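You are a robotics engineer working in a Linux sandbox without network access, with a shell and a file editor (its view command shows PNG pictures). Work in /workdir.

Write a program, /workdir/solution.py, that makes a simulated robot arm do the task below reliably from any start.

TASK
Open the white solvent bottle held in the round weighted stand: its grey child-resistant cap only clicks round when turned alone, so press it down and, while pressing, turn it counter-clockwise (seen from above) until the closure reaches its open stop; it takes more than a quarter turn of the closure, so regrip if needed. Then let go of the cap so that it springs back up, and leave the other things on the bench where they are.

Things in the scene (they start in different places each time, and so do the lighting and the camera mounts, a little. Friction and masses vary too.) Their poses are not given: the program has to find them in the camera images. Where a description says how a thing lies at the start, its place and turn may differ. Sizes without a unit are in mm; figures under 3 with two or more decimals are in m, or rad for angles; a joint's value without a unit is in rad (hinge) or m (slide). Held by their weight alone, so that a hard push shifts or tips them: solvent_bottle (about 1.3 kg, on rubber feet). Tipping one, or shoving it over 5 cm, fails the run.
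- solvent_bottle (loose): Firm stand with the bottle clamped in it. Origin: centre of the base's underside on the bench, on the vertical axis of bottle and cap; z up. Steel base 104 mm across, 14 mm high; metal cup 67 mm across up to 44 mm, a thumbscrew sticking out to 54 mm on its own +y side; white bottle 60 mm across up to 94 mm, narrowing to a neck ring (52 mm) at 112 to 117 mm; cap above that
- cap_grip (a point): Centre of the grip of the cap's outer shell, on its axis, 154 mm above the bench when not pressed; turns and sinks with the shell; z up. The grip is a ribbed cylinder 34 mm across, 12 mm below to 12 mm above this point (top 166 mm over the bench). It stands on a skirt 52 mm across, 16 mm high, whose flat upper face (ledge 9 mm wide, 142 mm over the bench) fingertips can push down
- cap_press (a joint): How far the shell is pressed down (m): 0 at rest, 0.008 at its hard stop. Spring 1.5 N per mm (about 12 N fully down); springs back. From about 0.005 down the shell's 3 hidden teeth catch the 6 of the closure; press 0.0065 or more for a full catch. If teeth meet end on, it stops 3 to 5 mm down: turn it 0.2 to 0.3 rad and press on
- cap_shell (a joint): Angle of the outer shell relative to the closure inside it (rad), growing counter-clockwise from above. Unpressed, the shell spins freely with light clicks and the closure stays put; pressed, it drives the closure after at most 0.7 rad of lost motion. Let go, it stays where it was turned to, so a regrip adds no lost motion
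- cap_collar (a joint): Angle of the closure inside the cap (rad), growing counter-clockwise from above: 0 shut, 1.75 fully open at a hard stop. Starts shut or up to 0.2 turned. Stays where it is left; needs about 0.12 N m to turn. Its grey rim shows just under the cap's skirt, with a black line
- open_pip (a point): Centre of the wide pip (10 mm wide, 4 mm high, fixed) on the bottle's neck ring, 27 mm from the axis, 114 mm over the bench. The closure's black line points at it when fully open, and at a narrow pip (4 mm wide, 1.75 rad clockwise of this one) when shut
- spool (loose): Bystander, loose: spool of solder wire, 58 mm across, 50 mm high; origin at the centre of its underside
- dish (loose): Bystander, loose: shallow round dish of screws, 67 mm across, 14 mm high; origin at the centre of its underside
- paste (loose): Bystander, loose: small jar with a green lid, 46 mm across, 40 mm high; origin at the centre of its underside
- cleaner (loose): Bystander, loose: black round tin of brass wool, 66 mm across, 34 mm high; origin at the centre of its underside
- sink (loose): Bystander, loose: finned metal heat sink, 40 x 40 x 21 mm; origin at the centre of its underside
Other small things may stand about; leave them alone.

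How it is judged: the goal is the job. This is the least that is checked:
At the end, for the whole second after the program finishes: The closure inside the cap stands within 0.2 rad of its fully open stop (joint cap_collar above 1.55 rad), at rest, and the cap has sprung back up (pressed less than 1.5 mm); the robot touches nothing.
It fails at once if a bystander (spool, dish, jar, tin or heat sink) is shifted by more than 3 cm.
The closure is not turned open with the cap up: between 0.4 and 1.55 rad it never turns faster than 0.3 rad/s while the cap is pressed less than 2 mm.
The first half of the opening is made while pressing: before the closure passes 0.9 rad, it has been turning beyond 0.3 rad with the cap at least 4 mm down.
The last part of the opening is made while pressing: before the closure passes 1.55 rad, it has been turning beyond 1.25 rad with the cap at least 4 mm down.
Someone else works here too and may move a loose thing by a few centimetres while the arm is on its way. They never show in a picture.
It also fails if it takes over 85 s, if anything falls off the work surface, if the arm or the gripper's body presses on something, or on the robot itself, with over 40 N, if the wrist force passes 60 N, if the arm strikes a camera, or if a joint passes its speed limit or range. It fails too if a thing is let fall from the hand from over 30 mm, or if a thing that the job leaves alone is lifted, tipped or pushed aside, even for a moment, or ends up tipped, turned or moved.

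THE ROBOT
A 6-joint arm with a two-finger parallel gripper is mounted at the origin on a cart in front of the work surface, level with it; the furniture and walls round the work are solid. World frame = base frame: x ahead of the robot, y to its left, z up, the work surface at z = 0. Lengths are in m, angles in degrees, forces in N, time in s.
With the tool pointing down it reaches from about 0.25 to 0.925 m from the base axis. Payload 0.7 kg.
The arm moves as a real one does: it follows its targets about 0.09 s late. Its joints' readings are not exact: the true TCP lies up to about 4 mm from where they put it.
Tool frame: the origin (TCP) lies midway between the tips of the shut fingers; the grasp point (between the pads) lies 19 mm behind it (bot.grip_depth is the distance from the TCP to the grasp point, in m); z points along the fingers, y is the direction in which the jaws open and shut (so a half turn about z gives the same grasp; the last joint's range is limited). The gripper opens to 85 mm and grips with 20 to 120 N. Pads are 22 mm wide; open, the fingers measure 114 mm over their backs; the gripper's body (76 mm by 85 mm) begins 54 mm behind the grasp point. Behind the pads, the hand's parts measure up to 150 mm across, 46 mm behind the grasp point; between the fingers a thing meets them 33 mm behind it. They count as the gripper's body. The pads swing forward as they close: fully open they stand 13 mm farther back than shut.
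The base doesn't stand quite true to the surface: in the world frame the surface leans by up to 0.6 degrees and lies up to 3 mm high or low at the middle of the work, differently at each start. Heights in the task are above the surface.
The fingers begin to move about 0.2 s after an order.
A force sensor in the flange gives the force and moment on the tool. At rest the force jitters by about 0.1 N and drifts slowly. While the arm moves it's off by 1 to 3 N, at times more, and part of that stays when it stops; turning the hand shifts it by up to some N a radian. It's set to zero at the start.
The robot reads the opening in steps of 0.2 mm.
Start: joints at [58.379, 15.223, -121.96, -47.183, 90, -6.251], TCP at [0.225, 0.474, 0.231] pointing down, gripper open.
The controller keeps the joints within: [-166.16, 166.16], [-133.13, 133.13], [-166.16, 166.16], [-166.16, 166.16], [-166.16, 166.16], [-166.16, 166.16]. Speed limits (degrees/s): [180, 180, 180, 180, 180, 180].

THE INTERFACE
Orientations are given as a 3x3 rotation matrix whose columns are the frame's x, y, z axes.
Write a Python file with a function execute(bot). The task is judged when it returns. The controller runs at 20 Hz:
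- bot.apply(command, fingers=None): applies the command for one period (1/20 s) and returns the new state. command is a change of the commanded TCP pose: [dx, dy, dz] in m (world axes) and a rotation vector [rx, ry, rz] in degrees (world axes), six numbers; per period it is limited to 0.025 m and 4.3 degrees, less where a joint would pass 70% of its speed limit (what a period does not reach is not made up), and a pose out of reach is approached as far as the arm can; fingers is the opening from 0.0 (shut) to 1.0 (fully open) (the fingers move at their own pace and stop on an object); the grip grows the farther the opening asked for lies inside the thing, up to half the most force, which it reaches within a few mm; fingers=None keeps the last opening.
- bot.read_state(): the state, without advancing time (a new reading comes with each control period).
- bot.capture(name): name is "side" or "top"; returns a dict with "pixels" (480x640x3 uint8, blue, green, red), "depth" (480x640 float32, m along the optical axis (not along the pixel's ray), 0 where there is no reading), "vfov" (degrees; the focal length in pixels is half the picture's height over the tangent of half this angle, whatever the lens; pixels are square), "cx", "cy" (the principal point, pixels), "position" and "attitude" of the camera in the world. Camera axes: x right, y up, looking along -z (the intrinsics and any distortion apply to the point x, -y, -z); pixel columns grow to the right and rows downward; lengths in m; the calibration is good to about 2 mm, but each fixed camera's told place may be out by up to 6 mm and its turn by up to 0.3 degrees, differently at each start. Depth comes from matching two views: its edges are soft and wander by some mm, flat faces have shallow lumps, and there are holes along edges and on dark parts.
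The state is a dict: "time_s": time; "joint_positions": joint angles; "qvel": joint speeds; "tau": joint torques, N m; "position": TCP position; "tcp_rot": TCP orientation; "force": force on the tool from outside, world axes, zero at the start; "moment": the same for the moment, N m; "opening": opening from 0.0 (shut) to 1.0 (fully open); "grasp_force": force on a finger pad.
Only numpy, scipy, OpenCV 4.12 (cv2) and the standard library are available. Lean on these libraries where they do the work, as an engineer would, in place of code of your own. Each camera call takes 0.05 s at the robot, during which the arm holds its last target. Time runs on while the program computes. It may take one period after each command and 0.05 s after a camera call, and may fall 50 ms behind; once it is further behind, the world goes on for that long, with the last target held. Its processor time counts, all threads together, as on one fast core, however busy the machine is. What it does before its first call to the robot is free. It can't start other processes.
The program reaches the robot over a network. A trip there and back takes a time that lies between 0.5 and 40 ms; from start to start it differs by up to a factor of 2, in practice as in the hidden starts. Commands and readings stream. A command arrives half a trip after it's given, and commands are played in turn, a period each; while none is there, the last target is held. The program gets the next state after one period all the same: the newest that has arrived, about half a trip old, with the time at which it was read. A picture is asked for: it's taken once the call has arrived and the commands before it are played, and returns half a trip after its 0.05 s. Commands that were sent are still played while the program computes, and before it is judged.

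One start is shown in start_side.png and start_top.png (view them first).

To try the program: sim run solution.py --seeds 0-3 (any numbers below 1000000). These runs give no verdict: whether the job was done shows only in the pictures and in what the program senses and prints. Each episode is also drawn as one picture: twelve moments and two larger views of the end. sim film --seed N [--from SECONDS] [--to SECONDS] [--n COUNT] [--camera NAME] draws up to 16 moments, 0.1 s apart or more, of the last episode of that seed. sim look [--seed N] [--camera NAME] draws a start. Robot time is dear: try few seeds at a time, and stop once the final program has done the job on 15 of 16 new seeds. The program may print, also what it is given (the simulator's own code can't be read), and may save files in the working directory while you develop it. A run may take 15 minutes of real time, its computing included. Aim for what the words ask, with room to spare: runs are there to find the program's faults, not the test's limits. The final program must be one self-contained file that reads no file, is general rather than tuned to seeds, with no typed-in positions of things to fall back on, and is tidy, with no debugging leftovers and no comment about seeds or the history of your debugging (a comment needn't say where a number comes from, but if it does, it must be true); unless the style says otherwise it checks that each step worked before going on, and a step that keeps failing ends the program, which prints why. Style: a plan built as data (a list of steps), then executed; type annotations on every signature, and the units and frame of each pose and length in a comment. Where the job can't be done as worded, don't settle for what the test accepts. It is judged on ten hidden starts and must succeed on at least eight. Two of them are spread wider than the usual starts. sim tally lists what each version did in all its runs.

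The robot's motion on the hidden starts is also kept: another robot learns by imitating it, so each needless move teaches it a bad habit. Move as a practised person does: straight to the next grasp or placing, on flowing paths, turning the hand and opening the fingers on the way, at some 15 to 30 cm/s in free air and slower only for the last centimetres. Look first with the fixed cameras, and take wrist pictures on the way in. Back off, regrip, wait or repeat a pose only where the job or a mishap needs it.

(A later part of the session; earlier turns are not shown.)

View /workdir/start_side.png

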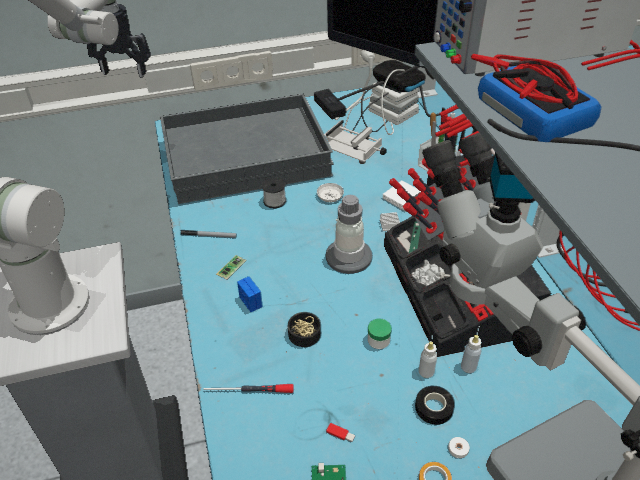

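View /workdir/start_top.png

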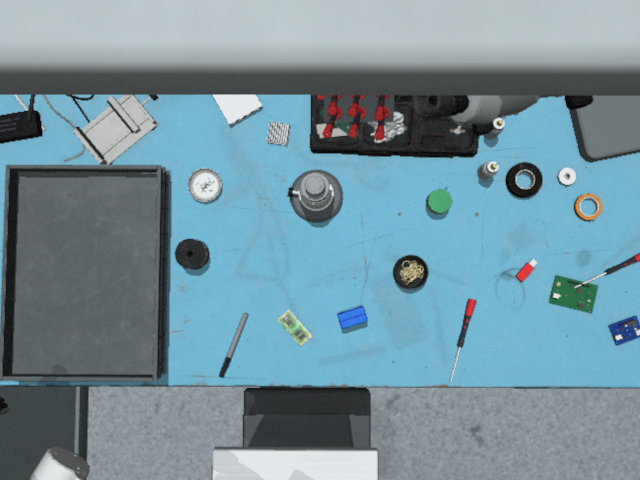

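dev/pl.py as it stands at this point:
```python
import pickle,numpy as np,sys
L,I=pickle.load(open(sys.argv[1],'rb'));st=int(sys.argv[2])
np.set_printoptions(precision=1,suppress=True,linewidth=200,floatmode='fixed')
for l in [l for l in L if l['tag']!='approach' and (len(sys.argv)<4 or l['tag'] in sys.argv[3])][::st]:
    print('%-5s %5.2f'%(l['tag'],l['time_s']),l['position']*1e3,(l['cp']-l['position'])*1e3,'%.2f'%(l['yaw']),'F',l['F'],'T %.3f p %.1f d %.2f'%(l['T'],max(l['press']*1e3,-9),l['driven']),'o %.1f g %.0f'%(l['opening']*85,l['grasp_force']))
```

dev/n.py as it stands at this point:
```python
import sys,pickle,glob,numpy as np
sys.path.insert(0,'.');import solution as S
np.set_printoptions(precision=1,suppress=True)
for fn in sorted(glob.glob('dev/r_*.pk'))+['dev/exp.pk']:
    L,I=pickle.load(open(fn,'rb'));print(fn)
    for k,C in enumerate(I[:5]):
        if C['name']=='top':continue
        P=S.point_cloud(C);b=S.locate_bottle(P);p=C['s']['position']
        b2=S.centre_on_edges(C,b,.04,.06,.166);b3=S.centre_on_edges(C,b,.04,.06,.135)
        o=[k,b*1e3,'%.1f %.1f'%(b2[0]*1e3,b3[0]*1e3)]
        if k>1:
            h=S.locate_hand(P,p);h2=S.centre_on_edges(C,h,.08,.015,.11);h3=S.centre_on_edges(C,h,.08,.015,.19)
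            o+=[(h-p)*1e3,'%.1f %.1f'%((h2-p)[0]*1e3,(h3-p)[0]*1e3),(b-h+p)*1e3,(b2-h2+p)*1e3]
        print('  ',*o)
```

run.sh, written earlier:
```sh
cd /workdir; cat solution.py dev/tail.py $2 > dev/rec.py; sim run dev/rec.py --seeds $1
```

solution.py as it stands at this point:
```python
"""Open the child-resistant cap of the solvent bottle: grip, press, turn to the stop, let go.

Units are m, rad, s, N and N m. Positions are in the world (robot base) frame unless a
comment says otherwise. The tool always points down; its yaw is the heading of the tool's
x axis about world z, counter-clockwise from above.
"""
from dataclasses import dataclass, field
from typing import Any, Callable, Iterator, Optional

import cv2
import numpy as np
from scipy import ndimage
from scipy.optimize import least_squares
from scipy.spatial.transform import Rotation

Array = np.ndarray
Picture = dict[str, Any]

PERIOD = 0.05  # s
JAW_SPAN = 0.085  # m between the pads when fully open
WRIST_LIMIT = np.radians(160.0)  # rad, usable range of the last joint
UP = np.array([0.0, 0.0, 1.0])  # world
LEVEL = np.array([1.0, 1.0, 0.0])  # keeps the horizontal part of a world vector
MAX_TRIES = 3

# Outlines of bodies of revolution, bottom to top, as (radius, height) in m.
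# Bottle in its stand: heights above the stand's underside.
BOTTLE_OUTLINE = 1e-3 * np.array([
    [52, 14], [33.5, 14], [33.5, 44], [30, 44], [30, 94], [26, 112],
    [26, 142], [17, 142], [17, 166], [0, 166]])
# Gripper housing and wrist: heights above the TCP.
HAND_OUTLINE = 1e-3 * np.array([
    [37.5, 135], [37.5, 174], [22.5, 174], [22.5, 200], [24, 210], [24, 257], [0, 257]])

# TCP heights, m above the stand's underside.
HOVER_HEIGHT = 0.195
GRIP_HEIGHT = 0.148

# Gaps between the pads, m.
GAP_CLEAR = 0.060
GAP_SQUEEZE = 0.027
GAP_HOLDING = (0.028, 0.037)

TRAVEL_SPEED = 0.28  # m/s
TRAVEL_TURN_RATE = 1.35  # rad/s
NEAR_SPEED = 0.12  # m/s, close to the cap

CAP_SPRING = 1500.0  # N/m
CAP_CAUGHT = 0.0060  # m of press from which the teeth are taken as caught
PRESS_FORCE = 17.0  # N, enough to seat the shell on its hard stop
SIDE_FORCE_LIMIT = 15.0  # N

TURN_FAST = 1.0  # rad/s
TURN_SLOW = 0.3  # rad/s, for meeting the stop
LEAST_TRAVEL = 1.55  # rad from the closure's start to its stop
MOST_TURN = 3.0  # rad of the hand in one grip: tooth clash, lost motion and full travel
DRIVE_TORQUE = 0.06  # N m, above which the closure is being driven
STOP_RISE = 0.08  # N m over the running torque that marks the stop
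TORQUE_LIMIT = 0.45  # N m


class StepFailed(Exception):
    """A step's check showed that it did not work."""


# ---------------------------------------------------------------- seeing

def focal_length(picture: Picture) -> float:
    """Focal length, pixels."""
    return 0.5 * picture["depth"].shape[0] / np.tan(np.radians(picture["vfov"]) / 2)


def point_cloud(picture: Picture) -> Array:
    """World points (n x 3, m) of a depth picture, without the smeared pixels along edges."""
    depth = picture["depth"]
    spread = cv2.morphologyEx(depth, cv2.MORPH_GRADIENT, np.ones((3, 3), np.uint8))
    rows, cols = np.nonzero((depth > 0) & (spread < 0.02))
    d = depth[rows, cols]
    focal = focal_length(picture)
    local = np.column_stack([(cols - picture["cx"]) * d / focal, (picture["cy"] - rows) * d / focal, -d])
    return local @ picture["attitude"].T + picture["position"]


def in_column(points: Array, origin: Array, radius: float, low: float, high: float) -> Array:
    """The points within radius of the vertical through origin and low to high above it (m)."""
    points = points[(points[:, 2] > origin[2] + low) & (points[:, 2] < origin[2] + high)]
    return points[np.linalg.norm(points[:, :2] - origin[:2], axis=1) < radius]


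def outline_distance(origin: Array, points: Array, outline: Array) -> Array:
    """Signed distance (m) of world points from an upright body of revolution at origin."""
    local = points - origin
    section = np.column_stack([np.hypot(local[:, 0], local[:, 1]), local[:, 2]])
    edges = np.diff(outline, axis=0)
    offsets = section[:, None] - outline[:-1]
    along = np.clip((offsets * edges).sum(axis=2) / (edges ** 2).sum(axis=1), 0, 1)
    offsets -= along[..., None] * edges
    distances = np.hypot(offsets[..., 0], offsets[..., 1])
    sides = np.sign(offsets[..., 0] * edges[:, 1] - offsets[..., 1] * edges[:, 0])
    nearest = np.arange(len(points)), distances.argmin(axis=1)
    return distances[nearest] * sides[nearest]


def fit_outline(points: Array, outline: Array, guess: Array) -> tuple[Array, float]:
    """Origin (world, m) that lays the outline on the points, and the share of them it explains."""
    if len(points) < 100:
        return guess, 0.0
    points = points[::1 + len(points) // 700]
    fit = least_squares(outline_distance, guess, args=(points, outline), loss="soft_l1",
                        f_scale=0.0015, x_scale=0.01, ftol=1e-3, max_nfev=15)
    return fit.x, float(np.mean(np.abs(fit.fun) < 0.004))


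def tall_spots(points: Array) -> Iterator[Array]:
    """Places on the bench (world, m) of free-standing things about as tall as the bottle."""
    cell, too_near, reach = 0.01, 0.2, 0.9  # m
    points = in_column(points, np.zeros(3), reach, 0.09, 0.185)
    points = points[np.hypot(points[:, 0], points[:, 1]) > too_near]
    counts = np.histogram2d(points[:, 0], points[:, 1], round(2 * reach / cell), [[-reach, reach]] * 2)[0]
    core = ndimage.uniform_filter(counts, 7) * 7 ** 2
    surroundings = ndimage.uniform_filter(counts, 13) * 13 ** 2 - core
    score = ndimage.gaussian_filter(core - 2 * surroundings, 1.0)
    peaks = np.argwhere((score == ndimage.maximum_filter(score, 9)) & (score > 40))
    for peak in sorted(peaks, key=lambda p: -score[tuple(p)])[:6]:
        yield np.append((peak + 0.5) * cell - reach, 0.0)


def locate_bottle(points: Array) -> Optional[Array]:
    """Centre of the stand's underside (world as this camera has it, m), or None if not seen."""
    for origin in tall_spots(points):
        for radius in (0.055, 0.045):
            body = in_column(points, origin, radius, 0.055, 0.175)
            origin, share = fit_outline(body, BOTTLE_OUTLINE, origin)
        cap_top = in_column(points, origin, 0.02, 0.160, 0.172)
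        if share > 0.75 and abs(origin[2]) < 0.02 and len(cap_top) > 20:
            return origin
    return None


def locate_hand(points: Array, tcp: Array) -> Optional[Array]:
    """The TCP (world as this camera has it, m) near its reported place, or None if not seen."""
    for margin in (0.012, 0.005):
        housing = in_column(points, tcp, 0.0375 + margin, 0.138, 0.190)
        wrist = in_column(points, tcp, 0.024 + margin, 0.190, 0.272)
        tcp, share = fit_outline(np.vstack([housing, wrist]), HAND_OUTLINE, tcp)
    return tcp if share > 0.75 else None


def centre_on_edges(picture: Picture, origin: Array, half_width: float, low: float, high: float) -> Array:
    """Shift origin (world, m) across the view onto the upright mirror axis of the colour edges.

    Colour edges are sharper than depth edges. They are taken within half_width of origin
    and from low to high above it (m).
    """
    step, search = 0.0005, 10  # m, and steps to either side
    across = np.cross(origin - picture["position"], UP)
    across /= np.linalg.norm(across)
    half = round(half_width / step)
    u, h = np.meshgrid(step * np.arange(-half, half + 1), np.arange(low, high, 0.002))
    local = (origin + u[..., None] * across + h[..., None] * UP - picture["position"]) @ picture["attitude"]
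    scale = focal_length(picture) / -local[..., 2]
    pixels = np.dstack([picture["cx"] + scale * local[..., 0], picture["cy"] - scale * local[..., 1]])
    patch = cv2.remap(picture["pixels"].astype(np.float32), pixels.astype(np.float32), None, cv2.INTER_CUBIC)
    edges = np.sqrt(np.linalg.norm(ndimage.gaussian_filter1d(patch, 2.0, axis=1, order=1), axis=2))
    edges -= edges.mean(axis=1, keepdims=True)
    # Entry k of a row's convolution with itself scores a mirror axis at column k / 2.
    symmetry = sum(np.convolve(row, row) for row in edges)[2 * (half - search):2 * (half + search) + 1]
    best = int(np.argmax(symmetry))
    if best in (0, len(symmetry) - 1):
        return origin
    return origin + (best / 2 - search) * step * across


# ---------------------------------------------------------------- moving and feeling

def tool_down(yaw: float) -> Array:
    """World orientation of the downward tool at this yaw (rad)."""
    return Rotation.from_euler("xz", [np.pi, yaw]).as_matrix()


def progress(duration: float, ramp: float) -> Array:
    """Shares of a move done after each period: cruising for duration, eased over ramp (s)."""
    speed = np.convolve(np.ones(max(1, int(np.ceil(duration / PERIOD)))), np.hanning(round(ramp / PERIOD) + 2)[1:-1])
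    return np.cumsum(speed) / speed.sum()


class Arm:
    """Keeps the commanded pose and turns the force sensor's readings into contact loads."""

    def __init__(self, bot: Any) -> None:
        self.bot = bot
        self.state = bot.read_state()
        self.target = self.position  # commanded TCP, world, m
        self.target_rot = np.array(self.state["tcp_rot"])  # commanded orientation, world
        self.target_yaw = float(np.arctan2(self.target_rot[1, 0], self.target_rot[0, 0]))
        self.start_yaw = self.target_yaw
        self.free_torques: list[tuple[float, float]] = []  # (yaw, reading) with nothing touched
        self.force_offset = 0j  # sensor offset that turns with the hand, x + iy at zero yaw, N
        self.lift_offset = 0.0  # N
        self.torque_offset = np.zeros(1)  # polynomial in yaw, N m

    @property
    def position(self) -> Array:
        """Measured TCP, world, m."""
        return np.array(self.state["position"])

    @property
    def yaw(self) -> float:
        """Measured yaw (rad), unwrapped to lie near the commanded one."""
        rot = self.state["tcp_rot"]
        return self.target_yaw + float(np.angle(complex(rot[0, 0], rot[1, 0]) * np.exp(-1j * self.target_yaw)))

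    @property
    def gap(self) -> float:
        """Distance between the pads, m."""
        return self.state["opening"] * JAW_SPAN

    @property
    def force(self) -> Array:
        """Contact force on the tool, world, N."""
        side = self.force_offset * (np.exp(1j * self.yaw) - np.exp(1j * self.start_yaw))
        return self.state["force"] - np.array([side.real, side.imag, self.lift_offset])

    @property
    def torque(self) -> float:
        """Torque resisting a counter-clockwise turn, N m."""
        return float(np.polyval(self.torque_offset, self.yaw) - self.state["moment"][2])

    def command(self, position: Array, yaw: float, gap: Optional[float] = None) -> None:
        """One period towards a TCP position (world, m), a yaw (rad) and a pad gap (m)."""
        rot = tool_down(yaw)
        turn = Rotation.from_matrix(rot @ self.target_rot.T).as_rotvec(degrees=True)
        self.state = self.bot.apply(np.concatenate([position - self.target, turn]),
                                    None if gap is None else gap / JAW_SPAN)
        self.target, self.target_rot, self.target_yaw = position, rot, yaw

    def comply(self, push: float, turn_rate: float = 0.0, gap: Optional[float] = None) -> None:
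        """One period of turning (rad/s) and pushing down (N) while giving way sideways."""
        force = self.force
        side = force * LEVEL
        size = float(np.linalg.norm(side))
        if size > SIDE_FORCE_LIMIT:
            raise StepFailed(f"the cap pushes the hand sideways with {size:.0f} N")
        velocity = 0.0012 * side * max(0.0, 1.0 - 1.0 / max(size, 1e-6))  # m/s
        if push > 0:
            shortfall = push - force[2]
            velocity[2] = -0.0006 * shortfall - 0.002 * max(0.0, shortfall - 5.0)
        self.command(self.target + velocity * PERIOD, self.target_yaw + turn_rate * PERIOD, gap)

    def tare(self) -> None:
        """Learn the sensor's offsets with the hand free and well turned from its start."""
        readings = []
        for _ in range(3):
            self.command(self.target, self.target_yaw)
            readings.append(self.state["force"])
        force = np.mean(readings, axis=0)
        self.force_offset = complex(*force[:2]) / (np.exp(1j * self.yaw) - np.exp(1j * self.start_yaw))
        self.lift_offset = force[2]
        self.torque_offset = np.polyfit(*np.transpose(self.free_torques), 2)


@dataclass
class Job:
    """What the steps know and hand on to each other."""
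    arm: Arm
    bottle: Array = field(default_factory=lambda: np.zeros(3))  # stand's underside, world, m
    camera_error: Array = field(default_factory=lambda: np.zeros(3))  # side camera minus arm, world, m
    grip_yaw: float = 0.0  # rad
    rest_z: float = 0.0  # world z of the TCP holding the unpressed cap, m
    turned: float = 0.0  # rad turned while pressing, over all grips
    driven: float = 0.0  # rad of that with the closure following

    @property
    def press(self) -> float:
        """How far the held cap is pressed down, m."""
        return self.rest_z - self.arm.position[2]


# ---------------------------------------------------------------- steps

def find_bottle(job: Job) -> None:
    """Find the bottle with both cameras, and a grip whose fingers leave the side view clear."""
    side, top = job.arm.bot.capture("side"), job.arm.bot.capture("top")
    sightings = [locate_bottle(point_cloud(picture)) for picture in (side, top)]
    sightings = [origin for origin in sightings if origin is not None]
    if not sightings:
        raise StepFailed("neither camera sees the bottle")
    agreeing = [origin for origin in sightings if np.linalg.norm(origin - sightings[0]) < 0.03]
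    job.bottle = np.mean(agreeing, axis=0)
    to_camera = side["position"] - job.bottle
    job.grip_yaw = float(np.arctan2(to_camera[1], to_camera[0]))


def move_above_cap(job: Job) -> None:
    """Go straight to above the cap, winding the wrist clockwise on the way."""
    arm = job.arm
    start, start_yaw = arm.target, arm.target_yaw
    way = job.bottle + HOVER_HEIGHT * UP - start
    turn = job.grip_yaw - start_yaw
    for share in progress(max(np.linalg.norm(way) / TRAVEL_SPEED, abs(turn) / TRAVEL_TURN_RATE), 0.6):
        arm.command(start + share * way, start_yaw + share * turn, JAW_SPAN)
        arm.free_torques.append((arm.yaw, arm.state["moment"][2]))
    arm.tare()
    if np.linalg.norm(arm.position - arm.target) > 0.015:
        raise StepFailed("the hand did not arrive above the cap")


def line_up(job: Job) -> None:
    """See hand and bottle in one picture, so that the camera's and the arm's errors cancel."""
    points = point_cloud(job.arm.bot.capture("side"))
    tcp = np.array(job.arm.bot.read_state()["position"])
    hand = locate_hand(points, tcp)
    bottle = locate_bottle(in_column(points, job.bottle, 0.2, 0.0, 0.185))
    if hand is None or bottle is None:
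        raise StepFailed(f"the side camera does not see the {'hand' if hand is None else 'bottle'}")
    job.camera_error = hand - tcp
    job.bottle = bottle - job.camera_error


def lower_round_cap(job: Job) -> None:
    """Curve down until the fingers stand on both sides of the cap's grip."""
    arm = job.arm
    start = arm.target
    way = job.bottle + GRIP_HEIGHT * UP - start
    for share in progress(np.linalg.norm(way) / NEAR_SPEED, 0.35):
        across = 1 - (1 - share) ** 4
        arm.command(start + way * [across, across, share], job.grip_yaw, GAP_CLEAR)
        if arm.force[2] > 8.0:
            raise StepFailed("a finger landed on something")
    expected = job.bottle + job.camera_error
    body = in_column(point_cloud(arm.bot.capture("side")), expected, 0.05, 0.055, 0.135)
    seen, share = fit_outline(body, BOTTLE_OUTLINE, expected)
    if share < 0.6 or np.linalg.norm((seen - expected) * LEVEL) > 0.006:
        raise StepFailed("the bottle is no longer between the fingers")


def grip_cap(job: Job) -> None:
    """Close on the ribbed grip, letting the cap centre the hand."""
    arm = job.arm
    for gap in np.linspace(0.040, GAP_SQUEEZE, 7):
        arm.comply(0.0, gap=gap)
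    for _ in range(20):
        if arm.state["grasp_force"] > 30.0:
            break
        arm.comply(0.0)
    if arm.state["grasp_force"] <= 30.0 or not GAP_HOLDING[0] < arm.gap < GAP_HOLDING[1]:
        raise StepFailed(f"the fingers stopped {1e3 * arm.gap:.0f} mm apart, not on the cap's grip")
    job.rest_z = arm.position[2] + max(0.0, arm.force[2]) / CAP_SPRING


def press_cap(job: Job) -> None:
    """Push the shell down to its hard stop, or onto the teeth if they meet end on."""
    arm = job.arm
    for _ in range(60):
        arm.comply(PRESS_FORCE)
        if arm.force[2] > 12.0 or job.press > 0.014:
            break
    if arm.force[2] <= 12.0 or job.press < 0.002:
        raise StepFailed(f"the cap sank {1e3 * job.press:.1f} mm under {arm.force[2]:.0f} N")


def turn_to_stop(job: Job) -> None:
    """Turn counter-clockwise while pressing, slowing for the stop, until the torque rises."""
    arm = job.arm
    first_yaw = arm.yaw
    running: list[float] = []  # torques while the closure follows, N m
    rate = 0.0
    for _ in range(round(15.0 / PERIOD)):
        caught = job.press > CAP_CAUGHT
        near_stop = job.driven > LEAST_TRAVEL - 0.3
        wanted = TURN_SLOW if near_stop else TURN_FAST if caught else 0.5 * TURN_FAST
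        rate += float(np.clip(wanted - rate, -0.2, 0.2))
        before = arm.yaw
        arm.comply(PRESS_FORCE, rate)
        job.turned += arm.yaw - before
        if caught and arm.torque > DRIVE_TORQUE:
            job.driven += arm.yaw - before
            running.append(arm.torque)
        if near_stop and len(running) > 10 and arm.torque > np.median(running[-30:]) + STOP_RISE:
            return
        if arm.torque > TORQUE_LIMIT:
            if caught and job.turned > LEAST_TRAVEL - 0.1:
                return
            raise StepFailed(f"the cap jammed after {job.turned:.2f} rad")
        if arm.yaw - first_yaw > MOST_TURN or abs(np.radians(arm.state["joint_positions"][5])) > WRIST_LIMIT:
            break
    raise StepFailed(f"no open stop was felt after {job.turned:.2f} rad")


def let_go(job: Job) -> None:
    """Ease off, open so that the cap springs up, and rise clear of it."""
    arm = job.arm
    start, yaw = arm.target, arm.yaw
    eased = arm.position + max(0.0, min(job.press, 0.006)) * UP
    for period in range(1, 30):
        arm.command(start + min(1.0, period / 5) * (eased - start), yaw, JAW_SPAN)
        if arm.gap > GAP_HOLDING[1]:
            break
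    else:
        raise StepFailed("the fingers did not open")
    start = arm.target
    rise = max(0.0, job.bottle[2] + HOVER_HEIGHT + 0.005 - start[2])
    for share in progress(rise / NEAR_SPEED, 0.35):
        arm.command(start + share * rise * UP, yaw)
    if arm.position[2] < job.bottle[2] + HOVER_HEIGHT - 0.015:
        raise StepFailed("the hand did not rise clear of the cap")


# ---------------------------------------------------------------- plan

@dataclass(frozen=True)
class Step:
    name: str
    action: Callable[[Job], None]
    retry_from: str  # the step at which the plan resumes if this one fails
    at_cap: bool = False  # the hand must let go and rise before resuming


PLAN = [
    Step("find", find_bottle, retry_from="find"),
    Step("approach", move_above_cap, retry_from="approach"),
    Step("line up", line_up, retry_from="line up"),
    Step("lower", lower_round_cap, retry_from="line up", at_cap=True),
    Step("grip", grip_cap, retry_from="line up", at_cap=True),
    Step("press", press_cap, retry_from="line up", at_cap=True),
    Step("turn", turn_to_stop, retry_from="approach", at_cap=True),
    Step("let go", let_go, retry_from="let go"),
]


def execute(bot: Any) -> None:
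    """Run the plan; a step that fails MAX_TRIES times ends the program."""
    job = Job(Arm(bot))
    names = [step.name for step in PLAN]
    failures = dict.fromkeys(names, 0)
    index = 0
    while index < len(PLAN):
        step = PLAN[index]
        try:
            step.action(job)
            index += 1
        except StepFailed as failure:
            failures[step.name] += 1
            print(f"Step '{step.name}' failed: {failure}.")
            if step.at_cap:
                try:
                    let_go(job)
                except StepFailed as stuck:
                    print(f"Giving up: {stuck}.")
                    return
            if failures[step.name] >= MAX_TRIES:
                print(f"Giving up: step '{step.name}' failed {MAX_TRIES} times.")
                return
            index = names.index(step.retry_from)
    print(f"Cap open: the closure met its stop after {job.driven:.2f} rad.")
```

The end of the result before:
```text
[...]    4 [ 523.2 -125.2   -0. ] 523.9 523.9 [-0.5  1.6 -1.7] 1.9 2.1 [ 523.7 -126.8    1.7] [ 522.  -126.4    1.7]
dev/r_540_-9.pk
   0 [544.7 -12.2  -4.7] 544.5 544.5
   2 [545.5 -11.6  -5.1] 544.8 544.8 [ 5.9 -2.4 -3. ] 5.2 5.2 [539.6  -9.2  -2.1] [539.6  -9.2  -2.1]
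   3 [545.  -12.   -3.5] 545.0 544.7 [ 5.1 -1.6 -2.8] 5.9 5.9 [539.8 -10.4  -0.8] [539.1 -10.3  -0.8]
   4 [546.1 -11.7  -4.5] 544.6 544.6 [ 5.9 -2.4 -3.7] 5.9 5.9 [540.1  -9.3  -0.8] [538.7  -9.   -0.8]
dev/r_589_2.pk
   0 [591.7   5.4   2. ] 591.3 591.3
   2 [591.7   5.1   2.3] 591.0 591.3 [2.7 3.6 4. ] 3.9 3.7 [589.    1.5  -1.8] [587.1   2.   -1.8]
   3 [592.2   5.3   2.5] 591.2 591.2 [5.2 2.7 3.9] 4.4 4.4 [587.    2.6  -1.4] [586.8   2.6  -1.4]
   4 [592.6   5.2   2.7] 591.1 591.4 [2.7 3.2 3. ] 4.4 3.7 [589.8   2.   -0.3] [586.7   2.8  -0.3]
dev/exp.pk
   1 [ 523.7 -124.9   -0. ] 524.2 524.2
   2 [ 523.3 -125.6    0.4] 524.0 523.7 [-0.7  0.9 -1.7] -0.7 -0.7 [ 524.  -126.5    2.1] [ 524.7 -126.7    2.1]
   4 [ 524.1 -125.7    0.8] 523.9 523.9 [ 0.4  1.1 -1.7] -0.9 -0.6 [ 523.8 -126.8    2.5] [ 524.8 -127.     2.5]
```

```bash
cd /workdir; python3 - <<'E'
s=open('solution.py').read()
def r(a,b):
    global s
    assert a in s,a
    s=s.replace(a,b)
r('''    points = point_cloud(job.arm.bot.capture("side"))
    tcp = np.array(job.arm.bot.read_state()["position"])
''','''    picture = job.arm.bot.capture("side")
    tcp = np.array(job.arm.bot.read_state()["position"])
    points = point_cloud(picture)
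''')
r('''    job.camera_error = hand - tcp
    job.bottle = bottle - job.camera_error
''','''    job.camera_error = centre_on_edges(picture, hand, 0.08, 0.015, 0.19) - tcp
    job.bottle = centre_on_edges(picture, bottle, 0.04, 0.06, 0.166) - job.camera_error
''')
r("np.linspace(0.040, GAP_SQUEEZE, 7)","np.linspace(0.041, GAP_SQUEEZE, 9)")
r('''        velocity = 0.0012 * side * max(0.0, 1.0 - 1.0 / max(size, 1e-6))  # m/s
        if push > 0:
            shortfall = push - force[2]
            velocity[2] = -0.0006 * shortfall - 0.002 * max(0.0, shortfall - 5.0)
''','''        velocity = SIDE_GIVE * side * max(0.0, 1.0 - SIDE_DEADBAND / max(size, 1e-6))  # world, m/s
        if push > 0:
            shortfall = push - force[2]
            sink = PRESS_GAIN * shortfall + PRESS_BOOST * max(0.0, shortfall - 5.0)
            outward = self.target * LEVEL / np.linalg.norm(self.target * LEVEL)
            velocity -= sink * (UP + PRESS_LEAN * outward)
''')
r('''SIDE_FORCE_LIMIT = 15.0  # N
''','''PRESS_GAIN = 0.0006  # m/s per N of missing force
PRESS_BOOST = 0.002  # m/s more per N while the force is far short
PRESS_LEAN = 0.2  # the arm flexes outward as it presses, so the push leans towards its base
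SIDE_GIVE = 0.0016  # m/s per N of sideways force
SIDE_DEADBAND = 1.0  # N
SIDE_FORCE_LIMIT = 15.0  # N
''')
r('''        arm.command(start + min(1.0, period / 5) * (eased - start), yaw, JAW_SPAN)
''','''        shares = np.minimum(1.0, period / np.array([3, 3, 5]))
        arm.command(start + shares * (eased - start), yaw, JAW_SPAN)
''')
open('solution.py','w').write(s)
E
rm dev/r_*; bash dev/run.sh 2-7 | grep -v -e drawn -e printed
```

```text
seed 2: ran (10.46 s)
  peaks (forces smoothed over 0.04 s; joint_speed as a share of its limit): {'wrist_N': 28.91, 'joint_speed': 0.32}
    find [591.7   1.4   1.3] camerr [0. 0. 0.]
    line up [587.4   2.7  -1.3] camerr [3.8 3.  3.7]
    Cap open: the closure met its stop after 1.70 rad.
    find@0.0 approach@3.0 line up@3.0 lower@3.9 grip@4.5 press@5.2 turn@7.7 let go@8.8
    bottle moved [1.1 0.2 0.9] side F grip 3.5 turn 7.0 go 4.0 Fz max 28.2 min -2.1 press start 8.5 end 8.6 turned 1.83 T run 0.15 stop 0.26 peak 0.34 tcp-axis [-0.7  0.2] [-4.7 -2. ]
    /workdir/dev/r_587_3.pk
seed 3: ran (11.3 s, 0.12 s of it while the program computed)
  peaks (forces smoothed over 0.04 s; joint_speed as a share of its limit): {'wrist_N': 28.78, 'joint_speed': 0.31}
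    find [ 450.8 -148.6   -4.3] camerr [0. 0. 0.]
    line up [ 448.8 -145.5   -4.1] camerr [ 4.9  1.5 -3.6]
    Cap open: the closure met its stop after 1.82 rad.
    find@0.0 approach@3.3 line up@3.3 lower@4.1 grip@4.8 press@5.3 turn@8.6 let go@9.6
    bottle moved [ 2.  -1.  -1.1] side F grip 3.6 turn 6.8 go 4.6 Fz max 27.4 min -1.6 press start 8.3 end 8.3 turned 2.22 T run 0.13 stop 0.27 peak 0.34 tcp-axis [-0.8 -0.1] [2.  3.5]
    /workdir/dev/r_449_-146.pk
seed 4: ran (10.92 s, 0.11 s of it while the program computed)
  peaks (forces smoothed over 0.04 s; joint_speed as a share of its limit): {'wrist_N': 19.57, 'joint_speed': 0.31}
    find [623.1 107.5   1.5] camerr [0. 0. 0.]
    line up [625.1 109.9   2.3] camerr [-0.7 -3.6 -0.1]
    Cap open: the closure met its stop after 1.72 rad.
    find@0.0 approach@3.1 line up@3.1 lower@3.9 grip@4.5 press@5.2 turn@8.2 let go@9.2
    bottle moved [-1.9  0.7  0.2] side F grip 2.2 turn 3.3 go 3.2 Fz max 18.2 min -1.9 press start 8.2 end 8.3 turned 2.16 T run 0.12 stop 0.24 peak 0.32 tcp-axis [0.  0.1] [0.2 0.5]
    /workdir/dev/r_625_110.pk
seed 5: ran (10.58 s, 0.12 s of it while the program computed)
  peaks (forces smoothed over 0.04 s; joint_speed as a share of its limit): {'wrist_N': 21.23, 'joint_speed': 0.31}
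    find [ 4.973e+02 -4.080e+01  3.000e-01] camerr [0. 0. 0.]
    line up [ 4.974e+02 -3.950e+01  2.000e-01] camerr [-1.8 -1.5  5.3]
    Cap open: the closure met its stop after 1.76 rad.
    find@0.0 approach@3.1 line up@3.1 lower@3.9 grip@4.5 press@5.1 turn@7.8 let go@8.9
    bottle moved [-0.3  0.8 -0.4] side F grip 3.3 turn 3.1 go 4.4 Fz max 19.1 min -2.3 press start 8.3 end 8.7 turned 1.85 T run 0.12 stop 0.23 peak 0.30 tcp-axis [-0.6 -0.3] [-0.7  0. ]
    /workdir/dev/r_497_-40.pk
seed 6: ran (10.34 s, 0.13 s of it while the program computed)
  peaks (forces smoothed over 0.04 s; joint_speed as a share of its limit): {'wrist_N': 20.09, 'joint_speed': 0.31}
    find [500.8 -44.6   5.4] camerr [0. 0. 0.]
    line up [497.1 -45.5   4. ] camerr [ 6.5  5.5 -0.1]
    Cap open: the closure met its stop after 1.60 rad.
    find@0.0 approach@3.1 line up@3.1 lower@4.0 grip@4.6 press@5.2 turn@7.6 let go@8.6
    bottle moved [-1.1  0.9  0.6] side F grip 3.4 turn 3.7 go 2.7 Fz max 18.4 min -2.1 press start 8.5 end 8.5 turned 1.84 T run 0.11 stop 0.21 peak 0.27 tcp-axis [-1.   0.4] [-1.8  0.4]
    /workdir/dev/r_497_-45.pk
seed 7: ran (10.48 s, 0.05 s of it while the program computed)
  peaks (forces smoothed over 0.04 s; joint_speed as a share of its limit): {'wrist_N': 26.34, 'joint_speed': 0.31}
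    find [547.6  13.6   1.3] camerr [0. 0. 0.]
    line up [549.   14.3   0.7] camerr [-1.4  4.3 -1. ]
    Cap open: the closure met its stop after 1.75 rad.
    find@0.0 approach@3.1 line up@3.1 lower@3.9 grip@4.5 press@5.1 turn@7.7 let go@8.8
    bottle moved [-1.6 -0.5 -0.1] side F grip 2.6 turn 6.1 go 4.8 Fz max 26.1 min -2.4 press start 7.9 end 8.4 turned 1.75 T run 0.14 stop 0.26 peak 0.32 tcp-axis [-0.4  0.2] [-3.5 -1.5]
    /workdir/dev/r_549_14.pk
6 run
```

```bash
cd /workdir; python3 dev/pl.py dev/r_449_-146.pk 2 "press turn"; python3 dev/pl.py dev/r_587_3.pk 2 "press turn"; python3 dev/n.py | head -30
```

```text
press  4.77 [ 448.3 -145.8  143.8] [0.2 0.3 0.1] -1.74 F [-3.0 -0.4  1.8] T -0.009 p 1.2 d 0.00 o 31.7 g 51
press  4.87 [ 448.3 -145.7  143.9] [-0.7  0.4 -2.9] -1.74 F [-3.1 -0.2  1.5] T -0.001 p 1.2 d 0.00 o 31.5 g 61
press  4.97 [ 448.1 -145.7  143.3] [-1.5  0.4 -5.3] -1.74 F [-3.0 -1.3  2.1] T 0.001 p 1.7 d 0.00 o 31.5 g 61
press  5.07 [ 448.0 -145.6  140.8] [-2.1  0.4 -5.5] -1.74 F [-0.1 -2.8  6.6] T -0.011 p 4.2 d 0.00 o 31.5 g 61
press  5.17 [ 448.0 -145.6  138.4] [-2.4  0.2 -4.6] -1.74 F [-1.5 -2.0  8.8] T -0.004 p 6.6 d 0.00 o 31.5 g 61
press  5.27 [ 448.0 -145.6  137.0] [-2.8  0.1 -4.2] -1.74 F [-2.1 -1.6 10.9] T 0.009 p 8.0 d 0.00 o 31.5 g 62
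turn   5.37 [ 448.2 -145.7  136.7] [-3.5  0.0 -4.1] -1.74 F [-6.0 -0.2 20.3] T 0.001 p 8.3 d 0.00 o 31.5 g 63
turn   5.47 [ 448.1 -145.7  136.7] [-4.1 -0.1 -4.0] -1.73 F [-4.3 -1.0 18.8] T 0.005 p 8.3 d 0.00 o 31.5 g 62
turn   5.57 [ 448.1 -145.6  136.8] [-4.5 -0.3 -4.0] -1.68 F [-0.3 -1.9 16.9] T 0.014 p 8.2 d 0.00 o 31.5 g 62
turn   5.67 [ 448.2 -145.6  136.9] [-4.5 -0.5 -4.1] -1.59 F [ 1.5 -2.5 14.0] T 0.024 p 8.1 d 0.00 o 31.5 g 62
turn   5.77 [ 448.3 -145.7  137.0] [-4.5 -0.6 -4.5] -1.50 F [ 3.5 -2.1 12.1] T 0.020 p 8.0 d 0.00 o 31.5 g 62
turn   5.87 [ 448.5 -145.7  137.1] [-4.2 -0.9 -5.0] -1.40 F [ 4.4 -0.6 11.5] T 0.015 p 7.9 d 0.00 o 31.5 g 62
turn   5.97 [ 448.8 -145.7  136.8] [-4.2 -0.9 -5.2] -1.30 F [ 4.1  0.5 16.1] T 0.127 p 8.2 d 0.05 o 31.5 g 62
turn   6.07 [ 449.2 -145.7  136.8] [-4.2 -0.8 -5.1] -1.20 F [ 2.5 -0.1 20.6] T 0.130 p 8.3 d 0.15 o 31.5 g 62
turn   6.17 [ 449.4 -145.6  136.8] [-4.0 -0.9 -4.9] -1.10 F [ 4.1  0.2 20.2] T 0.142 p 8.3 d 0.25 o 31.5 g 62
turn   6.27 [ 449.5 -145.4  136.8] [-3.7 -1.0 -4.7] -1.00 F [ 5.3  2.6 19.0] T 0.134 p 8.2 d 0.35 o 31.5 g 62
turn   6.37 [ 449.7 -145.4  136.8] [-3.1 -0.8 -4.7] -0.90 F [ 5.5  3.3 16.5] T 0.141 p 8.2 d 0.45 o 31.5 g 62
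turn   6.47 [ 449.9 -145.3  136.8] [-2.6 -0.4 -4.8] -0.80 F [ 5.2  3.4 16.2] T 0.136 p 8.2 d 0.55 o 31.5 g 62
turn   6.57 [ 450.4 -145.2  136.8] [-2.5 -0.0 -4.7] -0.70 F [ 1.6  5.6 21.2] T 0.137 p 8.3 d 0.65 o 31.5 g 62
turn   6.67 [ 450.7 -144.8  136.7] [-2.6  0.3 -4.4] -0.60 F [ 0.7  3.6 21.4] T 0.150 p 8.3 d 0.75 o 31.5 g 63
turn   6.77 [ 450.8 -144.5  136.7] [-2.7  0.3 -4.1] -0.50 F [ 0.4  2.9 22.3] T 0.145 p 8.3 d 0.85 o 31.5 g 63
turn   6.87 [ 450.9 -144.3  136.7] [-2.7  0.2 -3.7] -0.40 F [ 0.1  1.7 21.7] T 0.151 p 8.3 d 0.95 o 31.5 g 63
turn   6.97 [ 451.0 -144.1  136.7] [-2.7  0.1 -3.4] -0.30 F [-0.2  4.3 23.9] T 0.145 p 8.3 d 1.05 o 31.5 g 63
turn   7.07 [ 451.1 -143.8  136.6] [-2.7  0.2 -2.9] -0.20 F [-0.7  3.2 26.9] T 0.139 p 8.4 d 1.15 o 31.5 g 63
turn   7.17 [ 451.2 -143.5  136.6] [-2.8  0.3 -2.3] -0.10 F [-2.0  3.1 27.4] T 0.140 p 8.4 d 1.25 o 31.5 g 63
turn   7.27 [ 451.2 -143.2  136.6] [-2.8  0.3 -1.7] -0.00 F [-1.4  2.4 25.3] T 0.150 p 8.4 d 1.35 o 31.5 g 63
turn   7.37 [ 450.9 -142.9  136.7] [-2.5  0.2 -1.4] 0.09 F [ 2.4  0.8 20.2] T 0.138 p 8.3 d 1.43 o 31.5 g 62
turn   7.47 [ 450.8 -142.7  136.8] [-2.1  0.1 -1.3] 0.14 F [ 3.6  0.5 17.3] T 0.128 p 8.2 d 1.49 o 31.5 g 62
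turn   7.57 [ 450.9 -142.6  136.8] [-1.8  0.0 -1.3] 0.17 F [ 2.7 -0.2 18.0] T 0.135 p 8.3 d 1.52 o 31.5 g 62
turn   7.67 [ 451.0 -142.6  136.7] [-1.7 -0.1 -1.2] 0.21 F [ 0.4  0.2 20.0] T 0.123 p 8.3 d 1.55 o 31.5 g 62
turn   7.77 [ 451.0 -142.5  136.7] [-1.7 -0.1 -1.0] 0.24 F [-0.3  0.6 19.8] T 0.136 p 8.3 d 1.58 o 31.5 g 62
turn   7.87 [ 451.0 -142.5  136.7] [-1.7 -0.2 -0.8] 0.27 F [-0.2  0.6 20.8] T 0.123 p 8.3 d 1.61 o 31.5 g 63
turn   7.97 [ 450.9 -142.4  136.8] [-1.5 -0.3 -0.6] 0.30 F [ 0.9  1.0 18.1] T 0.135 p 8.3 d 1.64 o 31.5 g 62
turn   8.07 [ 450.8 -142.3  136.8] [-1.4 -0.3 -0.6] 0.33 F [ 1.3  0.7 17.1] T 0.142 p 8.2 d 1.67 o 31.5 g 62
turn   8.17 [ 450.8 -142.3  136.8] [-1.4 -0.4 -0.6] 0.36 F [ 1.3  0.6 16.1] T 0.124 p 8.3 d 1.70 o 31.5 g 62
turn   8.27 [ 450.8 -142.2  136.8] [-1.3 -0.4 -0.6] 0.39 F [ 0.9  1.6 18.1] T 0.120 p 8.3 d 1.73 o 31.5 g 62
turn   8.37 [ 450.8 -142.1  136.7] [-1.3 -0.4 -0.5] 0.42 F [ 0.1  1.1 18.8] T 0.132 p 8.3 d 1.76 o 31.5 g 62
turn   8.47 [ 450.8 -142.1  136.7] [-1.3 -0.4 -0.4] 0.45 F [-0.2  1.7 19.3] T 0.132 p 8.3 d 1.79 o 31.5 g 62
press  4.51 [587.0   2.8 146.3] [ 0.2 -0.0  0.4] -1.82 F [-2.5  1.8  2.5] T 0.015 p 1.7 d 0.00 o 31.9 g 46
press  4.61 [587.0   2.8 146.3] [-0.5  0.1 -2.4] -1.82 F [-1.9  1.4  2.7] T 0.006 p 1.7 d 0.00 o 31.5 g 60
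press  4.71 [586.9   2.8 146.1] [-1.1  0.3 -4.9] -1.82 F [-2.0  1.1  3.6] T -0.009 p 1.9 d 0.00 o 31.5 g 61
press  4.81 [586.7   2.8 144.3] [-1.7  0.4 -5.5] -1.82 F [-1.3  2.5  4.7] T 0.008 p 3.7 d 0.00 o 31.5 g 61
press  4.91 [586.7   2.8 142.0] [-2.2  0.6 -5.3] -1.82 F [-2.2  1.6  8.1] T -0.014 p 5.9 d 0.00 o 31.5 g 61
press  5.01 [586.7   2.8 140.5] [-2.6  0.7 -4.8] -1.82 F [-2.3  2.1 10.0] T -0.004 p 7.5 d 0.00 o 31.5 g 61
press  5.11 [586.7   2.8 139.7] [-3.0  1.0 -4.7] -1.82 F [-1.9  1.7 11.4] T -0.013 p 8.3 d 0.00 o 31.5 g 62
turn   5.21 [586.7   2.9 139.4] [-3.3  1.2 -4.8] -1.82 F [-3.3  1.9 15.0] T -0.010 p 8.5 d 0.00 o 31.5 g 62
turn   5.31 [586.6   2.9 139.4] [-3.7  1.4 -4.9] -1.81 F [-2.8  2.9 14.4] T 0.009 p 8.5 d 0.00 o 31.5 g 62
turn   5.41 [586.5   2.9 139.4] [-3.9  1.7 -5.0] -1.77 F [-3.7  3.6 16.7] T 0.022 p 8.6 d 0.00 o 31.5 g 62
turn   5.51 [586.3   2.9 139.3] [-4.2  2.0 -5.0] -1.69 F [-5.6  2.6 18.4] T 0.030 p 8.6 d 0.00 o 31.5 g 62
turn   5.61 [586.1   2.9 139.3] [-4.8  2.5 -4.7] -1.59 F [-5.4  3.1 22.2] T 0.137 p 8.7 d 0.10 o 31.5 g 63
turn   5.71 [585.9   2.9 139.2] [-5.2  2.8 -4.3] -1.49 F [-4.7  1.3 25.8] T 0.131 p 8.8 d 0.20 o 31.5 g 63
turn   5.81 [585.6   2.9 139.1] [-5.5  3.0 -3.7] -1.39 F [-6.6  2.0 28.0] T 0.147 p 8.9 d 0.30 o 31.5 g 63
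turn   5.91 [585.2   2.9 139.2] [-5.8  3.1 -3.1] -1.29 F [-2.5  0.2 23.9] T 0.139 p 8.8 d 0.39 o 31.5 g 63
turn   6.01 [584.7   2.9 139.3] [-5.4  3.2 -3.0] -1.19 F [ 1.5  0.7 17.0] T 0.122 p 8.6 d 0.49 o 31.5 g 62
turn   6.11 [584.4   2.9 139.4] [-5.1  3.2 -2.9] -1.09 F [ 1.3 -0.1 17.5] T 0.123 p 8.6 d 0.59 o 31.5 g 62
turn   6.21 [584.3   2.8 139.3] [-4.9  3.3 -2.8] -0.99 F [-1.1 -0.7 18.5] T 0.138 p 8.7 d 0.69 o 31.5 g 62
turn   6.31 [584.1   2.7 139.3] [-4.8  3.3 -2.7] -0.89 F [-1.7 -1.4 18.6] T 0.126 p 8.7 d 0.79 o 31.5 g 62
turn   6.41 [583.9   2.6 139.3] [-4.8  3.2 -2.6] -0.79 F [-2.7 -3.0 18.4] T 0.161 p 8.7 d 0.89 o 31.5 g 62
turn   6.51 [583.7   2.5 139.3] [-4.9  3.0 -2.5] -0.69 F [-1.6 -4.5 19.0] T 0.147 p 8.7 d 1.00 o 31.5 g 62
turn   6.61 [583.4   2.4 139.3] [-4.7  2.5 -2.5] -0.59 F [-0.7 -5.4 15.7] T 0.170 p 8.6 d 1.10 o 31.5 g 62
turn   6.71 [583.2   2.3 139.4] [-4.7  1.7 -2.6] -0.49 F [ 1.2 -5.8 15.9] T 0.164 p 8.6 d 1.20 o 31.5 g 62
turn   6.81 [583.1   2.2 139.4] [-4.4  1.0 -2.6] -0.39 F [ 1.1 -6.4 19.7] T 0.166 p 8.6 d 1.30 o 31.5 g 62
turn   6.91 [583.1   1.7 139.3] [-4.3  0.6 -2.5] -0.29 F [-2.8 -5.2 18.4] T 0.183 p 8.6 d 1.40 o 31.5 g 62
turn   7.01 [583.1   1.3 139.3] [-4.6  0.4 -2.4] -0.22 F [-2.1 -3.4 18.6] T 0.153 p 8.7 d 1.47 o 31.5 g 62
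turn   7.11 [582.9   1.2 139.3] [-4.6  0.3 -2.3] -0.17 F [-0.0 -2.1 17.2] T 0.151 p 8.6 d 1.51 o 31.5 g 62
turn   7.21 [582.8   1.0 139.4] [-4.4  0.2 -2.3] -0.14 F [ 0.6 -1.4 16.2] T 0.140 p 8.6 d 1.55 o 31.5 g 62
turn   7.31 [582.8   1.0 139.4] [-4.4  0.2 -2.4] -0.11 F [ 0.7 -1.9 16.2] T 0.125 p 8.6 d 1.58 o 31.5 g 62
turn   7.41 [582.8   0.9 139.4] [-4.4  0.2 -2.4] -0.08 F [ 0.5 -1.7 16.3] T 0.119 p 8.6 d 1.61 o 31.5 g 62
turn   7.51 [582.8   0.8 139.4] [-4.4  0.2 -2.5] -0.05 F [ 0.7 -1.8 15.1] T 0.133 p 8.6 d 1.64 o 31.5 g 62
turn   7.61 [582.7   0.7 139.4] [-4.3  0.1 -2.6] -0.02 F [ 0.7 -1.9 17.1] T 0.132 p 8.6 d 1.67 o 31.5 g 62
dev/r_449_-146.pk
   0 [ 455.  -144.    -8.1] 453.8 454.0
   2 [ 453.7 -144.1   -7.7] 453.7 453.9 [ 3.7  1.7 -3.6] 4.9 4.9 [ 450.  -145.8   -4.1] [ 448.8 -145.5   -4.1]
   3 [ 454.1 -143.7   -9.3] 454.1 454.1 [ 5.2  0.9 -3.1] 5.5 5.2 [ 448.9 -144.6   -6.2] [ 448.6 -144.6   -6.2]
   4 [ 455.7 -145.1   -8.9] 453.7 453.9 [ 3.6  1.2 -4.3] 3.6 4.4 [ 452.  -146.2   -4.5] [ 450.1 -145.9   -4.5]
dev/r_497_-40.pk
   0 [495.6 -40.2   5.9] 495.8 495.8
   2 [494.2 -40.8   5.6] 495.7 495.7 [-2.7 -1.4  5.3] -1.5 -1.8 [496.9 -39.5   0.2] [497.2 -39.5   0.2]
   3 [494.4 -40.3   5. ] 495.9 495.7 [-0.2 -1.7  3.8] -1.0 -1.0 [494.6 -38.6   1.2] [496.9 -39.    1.2]
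   4 [495.4 -40.2   5.1] 495.4 495.4 [-2.4 -1.9  4.2] -0.7 -1.9 [497.8 -38.3   1. ] [496.1 -38.    1. ]
dev/r_497_-45.pk
   0 [502.7 -39.5   3.9] 503.5 503.5
   2 [502.9 -39.8   3.9] 503.7 503.7 [ 5.5  5.7 -0.1] 6.5 6.5 [497.4 -45.5   4. ] [497.1 -45.5   4. ]
   3 [504.  -39.8   3. ] 503.7 503.7 [ 6.2  4.7 -0. ] 7.4 7.4 [497.8 -44.6   3.1] [496.3 -44.3   3.1]
   4 [502.6 -39.1   4.4] 503.8 503.5 [4.9 4.9 0.2] 8.9 6.2 [497.6 -44.    4.3] [494.9 -43.5   4.3]
dev/r_549_14.pk
   0 [546.4  17.8  -0.4] 547.3 547.6
   2 [547.3  18.7  -0.2] 547.6 547.8 [-1.6  4.4 -1. ] -1.4 -1.4 [549.   14.3   0.7] [549.   14.3   0.7]
   3 [546.6  17.5  -0.5] 547.6 547.6 [ 0.   4.5 -1.1] -0.7 -0.7 [546.6  13.    0.6] [548.3  12.6   0.6]
   4 [546.   18.2  -0.4] 547.4 547.7 [-2.4  4.3 -1.4] 2.2 -1.5 [548.4  13.9   1. ] [545.2  14.6   1. ]
dev/r_587_3.pk
   0 [591.7   5.4   2. ] 591.3 591.3
   2 [591.2   5.7   2.4] 591.2 591.2 [4.  3.  3.7] 4.0 3.8 [587.2   2.7  -1.3] [587.2   2.7  -1.3]
   3 [591.    5.7   2.2] 591.3 591.0 [5.5 3.6 3.6] 4.7 4.5 [585.6   2.1  -1.4] [586.5   1.8  -1.4]
   4 [592.3   5.9   3.3] 591.3 591.3 [3.2 3.1 3.2] 3.2 3.9 [589.1   2.7   0.2] [588.1   3.    0.2]
dev/r_625_110.pk
   0 [624.2 107.1   3.9] 624.5 624.5
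   2 [622.4 106.9   2.3] 624.4 624.1 [-1.4 -3.4 -0.1] -1.0 -0.7 [623.9 110.3   2.3] [625.3 109.9   2.3]
   3 [622.3 107.1   3.7] 624.2 624.2 [-2.1 -3.1  0.9] -0.7 -0.7 [624.4 110.2   2.8] [624.9 110.1   2.8]
   4 [622.5 107.    2.4] 624.5 624.2 [-3.1 -2.9 -0.6] -3.1 -0.5 [625.6 110.    3. ] [627.6 109.5   3. ]
```

```bash
cd /workdir; python3 - <<'E'
s=open('solution.py').read()
a='''        if arm.force[2] > 8.0:
'''
assert a in s
s=s.replace(a,a+'''            arm.command(arm.position + 0.005 * UP, job.grip_yaw)
''')
open('solution.py','w').write(s)
E
cat > dev/inj.py <<'E'

_n={'l':0,'t':0}
def _f(job): find_bottle(job); job.bottle=job.bottle+[-.03,.03,0]
def _l(job):
    line_up(job);_n['l']+=1
    if _n['l']==1: job.bottle=job.bottle+[0.004,-.012,0]
def _t(job):
    global MOST_TURN
    _n['t']+=1;MOST_TURN=1.1 if _n['t']==1 else 3.0
    turn_to_stop(job)
PLAN[0]=Step('find',_f,'find');PLAN[2]=Step('line up',_l,'line up');PLAN[6]=Step('turn',_t,'approach',True)
E
bash dev/run.sh 8-9 dev/inj.py | grep -v -e printed
```

```text
seed 8: ran (17.36 s, 0.16 s of it while the program computed)
  peaks (forces smoothed over 0.04 s; joint_speed as a share of its limit): {'wrist_N': 22.49, 'joint_speed': 0.42}
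    find [416.2  24.4   4.1] camerr [0. 0. 0.]
    line up [448.7 -12.2   2.2] camerr [ 3.1 -7.6 -0.3]
    Step 'lower' failed: the bottle is no longer between the fingers.
    line up [ 4.449e+02 -2.000e-01  2.800e+00] camerr [ 3.1 -7.4 -1.3]
    Step 'turn' failed: no open stop was felt after 1.14 rad.
    line up [4.445e+02 4.000e-01 1.300e+00] camerr [ 3.2 -8.1 -0.2]
    Cap open: the closure met its stop after 1.64 rad.
    find@0.0 approach@3.0 line up@3.0 lower@4.0 line up@4.9 lower@5.8 grip@6.4 press@7.0 turn@8.3 approach@10.9 line up@10.9 lower@11.7 grip@12.4 press@12.9 turn@14.6 let go@15.7
    bottle moved [ 0.5  0.8 -1.2] side F grip 2.8 turn 6.0 go 5.1 Fz max 20.6 min -1.8 press start 8.5 end 8.6 turned 2.11 T run 0.13 stop 0.24 peak 0.30 tcp-axis [-0.   0.2] [1.2 0.8]
    /workdir/dev/r_444_0.pk
seed 9: ran (16.82 s)
  peaks (forces smoothed over 0.04 s; joint_speed as a share of its limit): {'wrist_N': 27.09, 'joint_speed': 0.42}
    find [522.5  21.1   1.1] camerr [0. 0. 0.]
    line up [555.5 -20.   -1.1] camerr [-4.   3.2 -0.3]
    Step 'lower' failed: the bottle is no longer between the fingers.
    line up [550.8  -8.4   1. ] camerr [-3.5  3.4 -2.9]
    Step 'turn' failed: no open stop was felt after 1.15 rad.
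    line up [551.2  -7.8   1. ] camerr [-3.8  2.8 -1. ]
    Cap open: the closure met its stop after 1.65 rad.
    find@0.0 approach@3.0 line up@3.0 lower@4.1 line up@5.0 lower@5.8 grip@6.4 press@6.9 turn@8.3 approach@10.9 line up@10.9 lower@11.7 grip@12.3 press@12.8 turn@14.1 let go@15.1
    bottle moved [ 0.1  0.1 -0.9] side F grip 2.5 turn 5.8 go 5.2 Fz max 26.8 min -2.0 press start 7.8 end 7.7 turned 1.71 T run 0.13 stop 0.26 peak 0.32 tcp-axis [0.2 0.3] [-1.2  0.2]
    /workdir/dev/r_551_-8.pk
seed 8 drawn, picture: /workdir/pics/film_18_8.png
seed 9 drawn, picture: /workdir/pics/film_18_9.png
2 run
```

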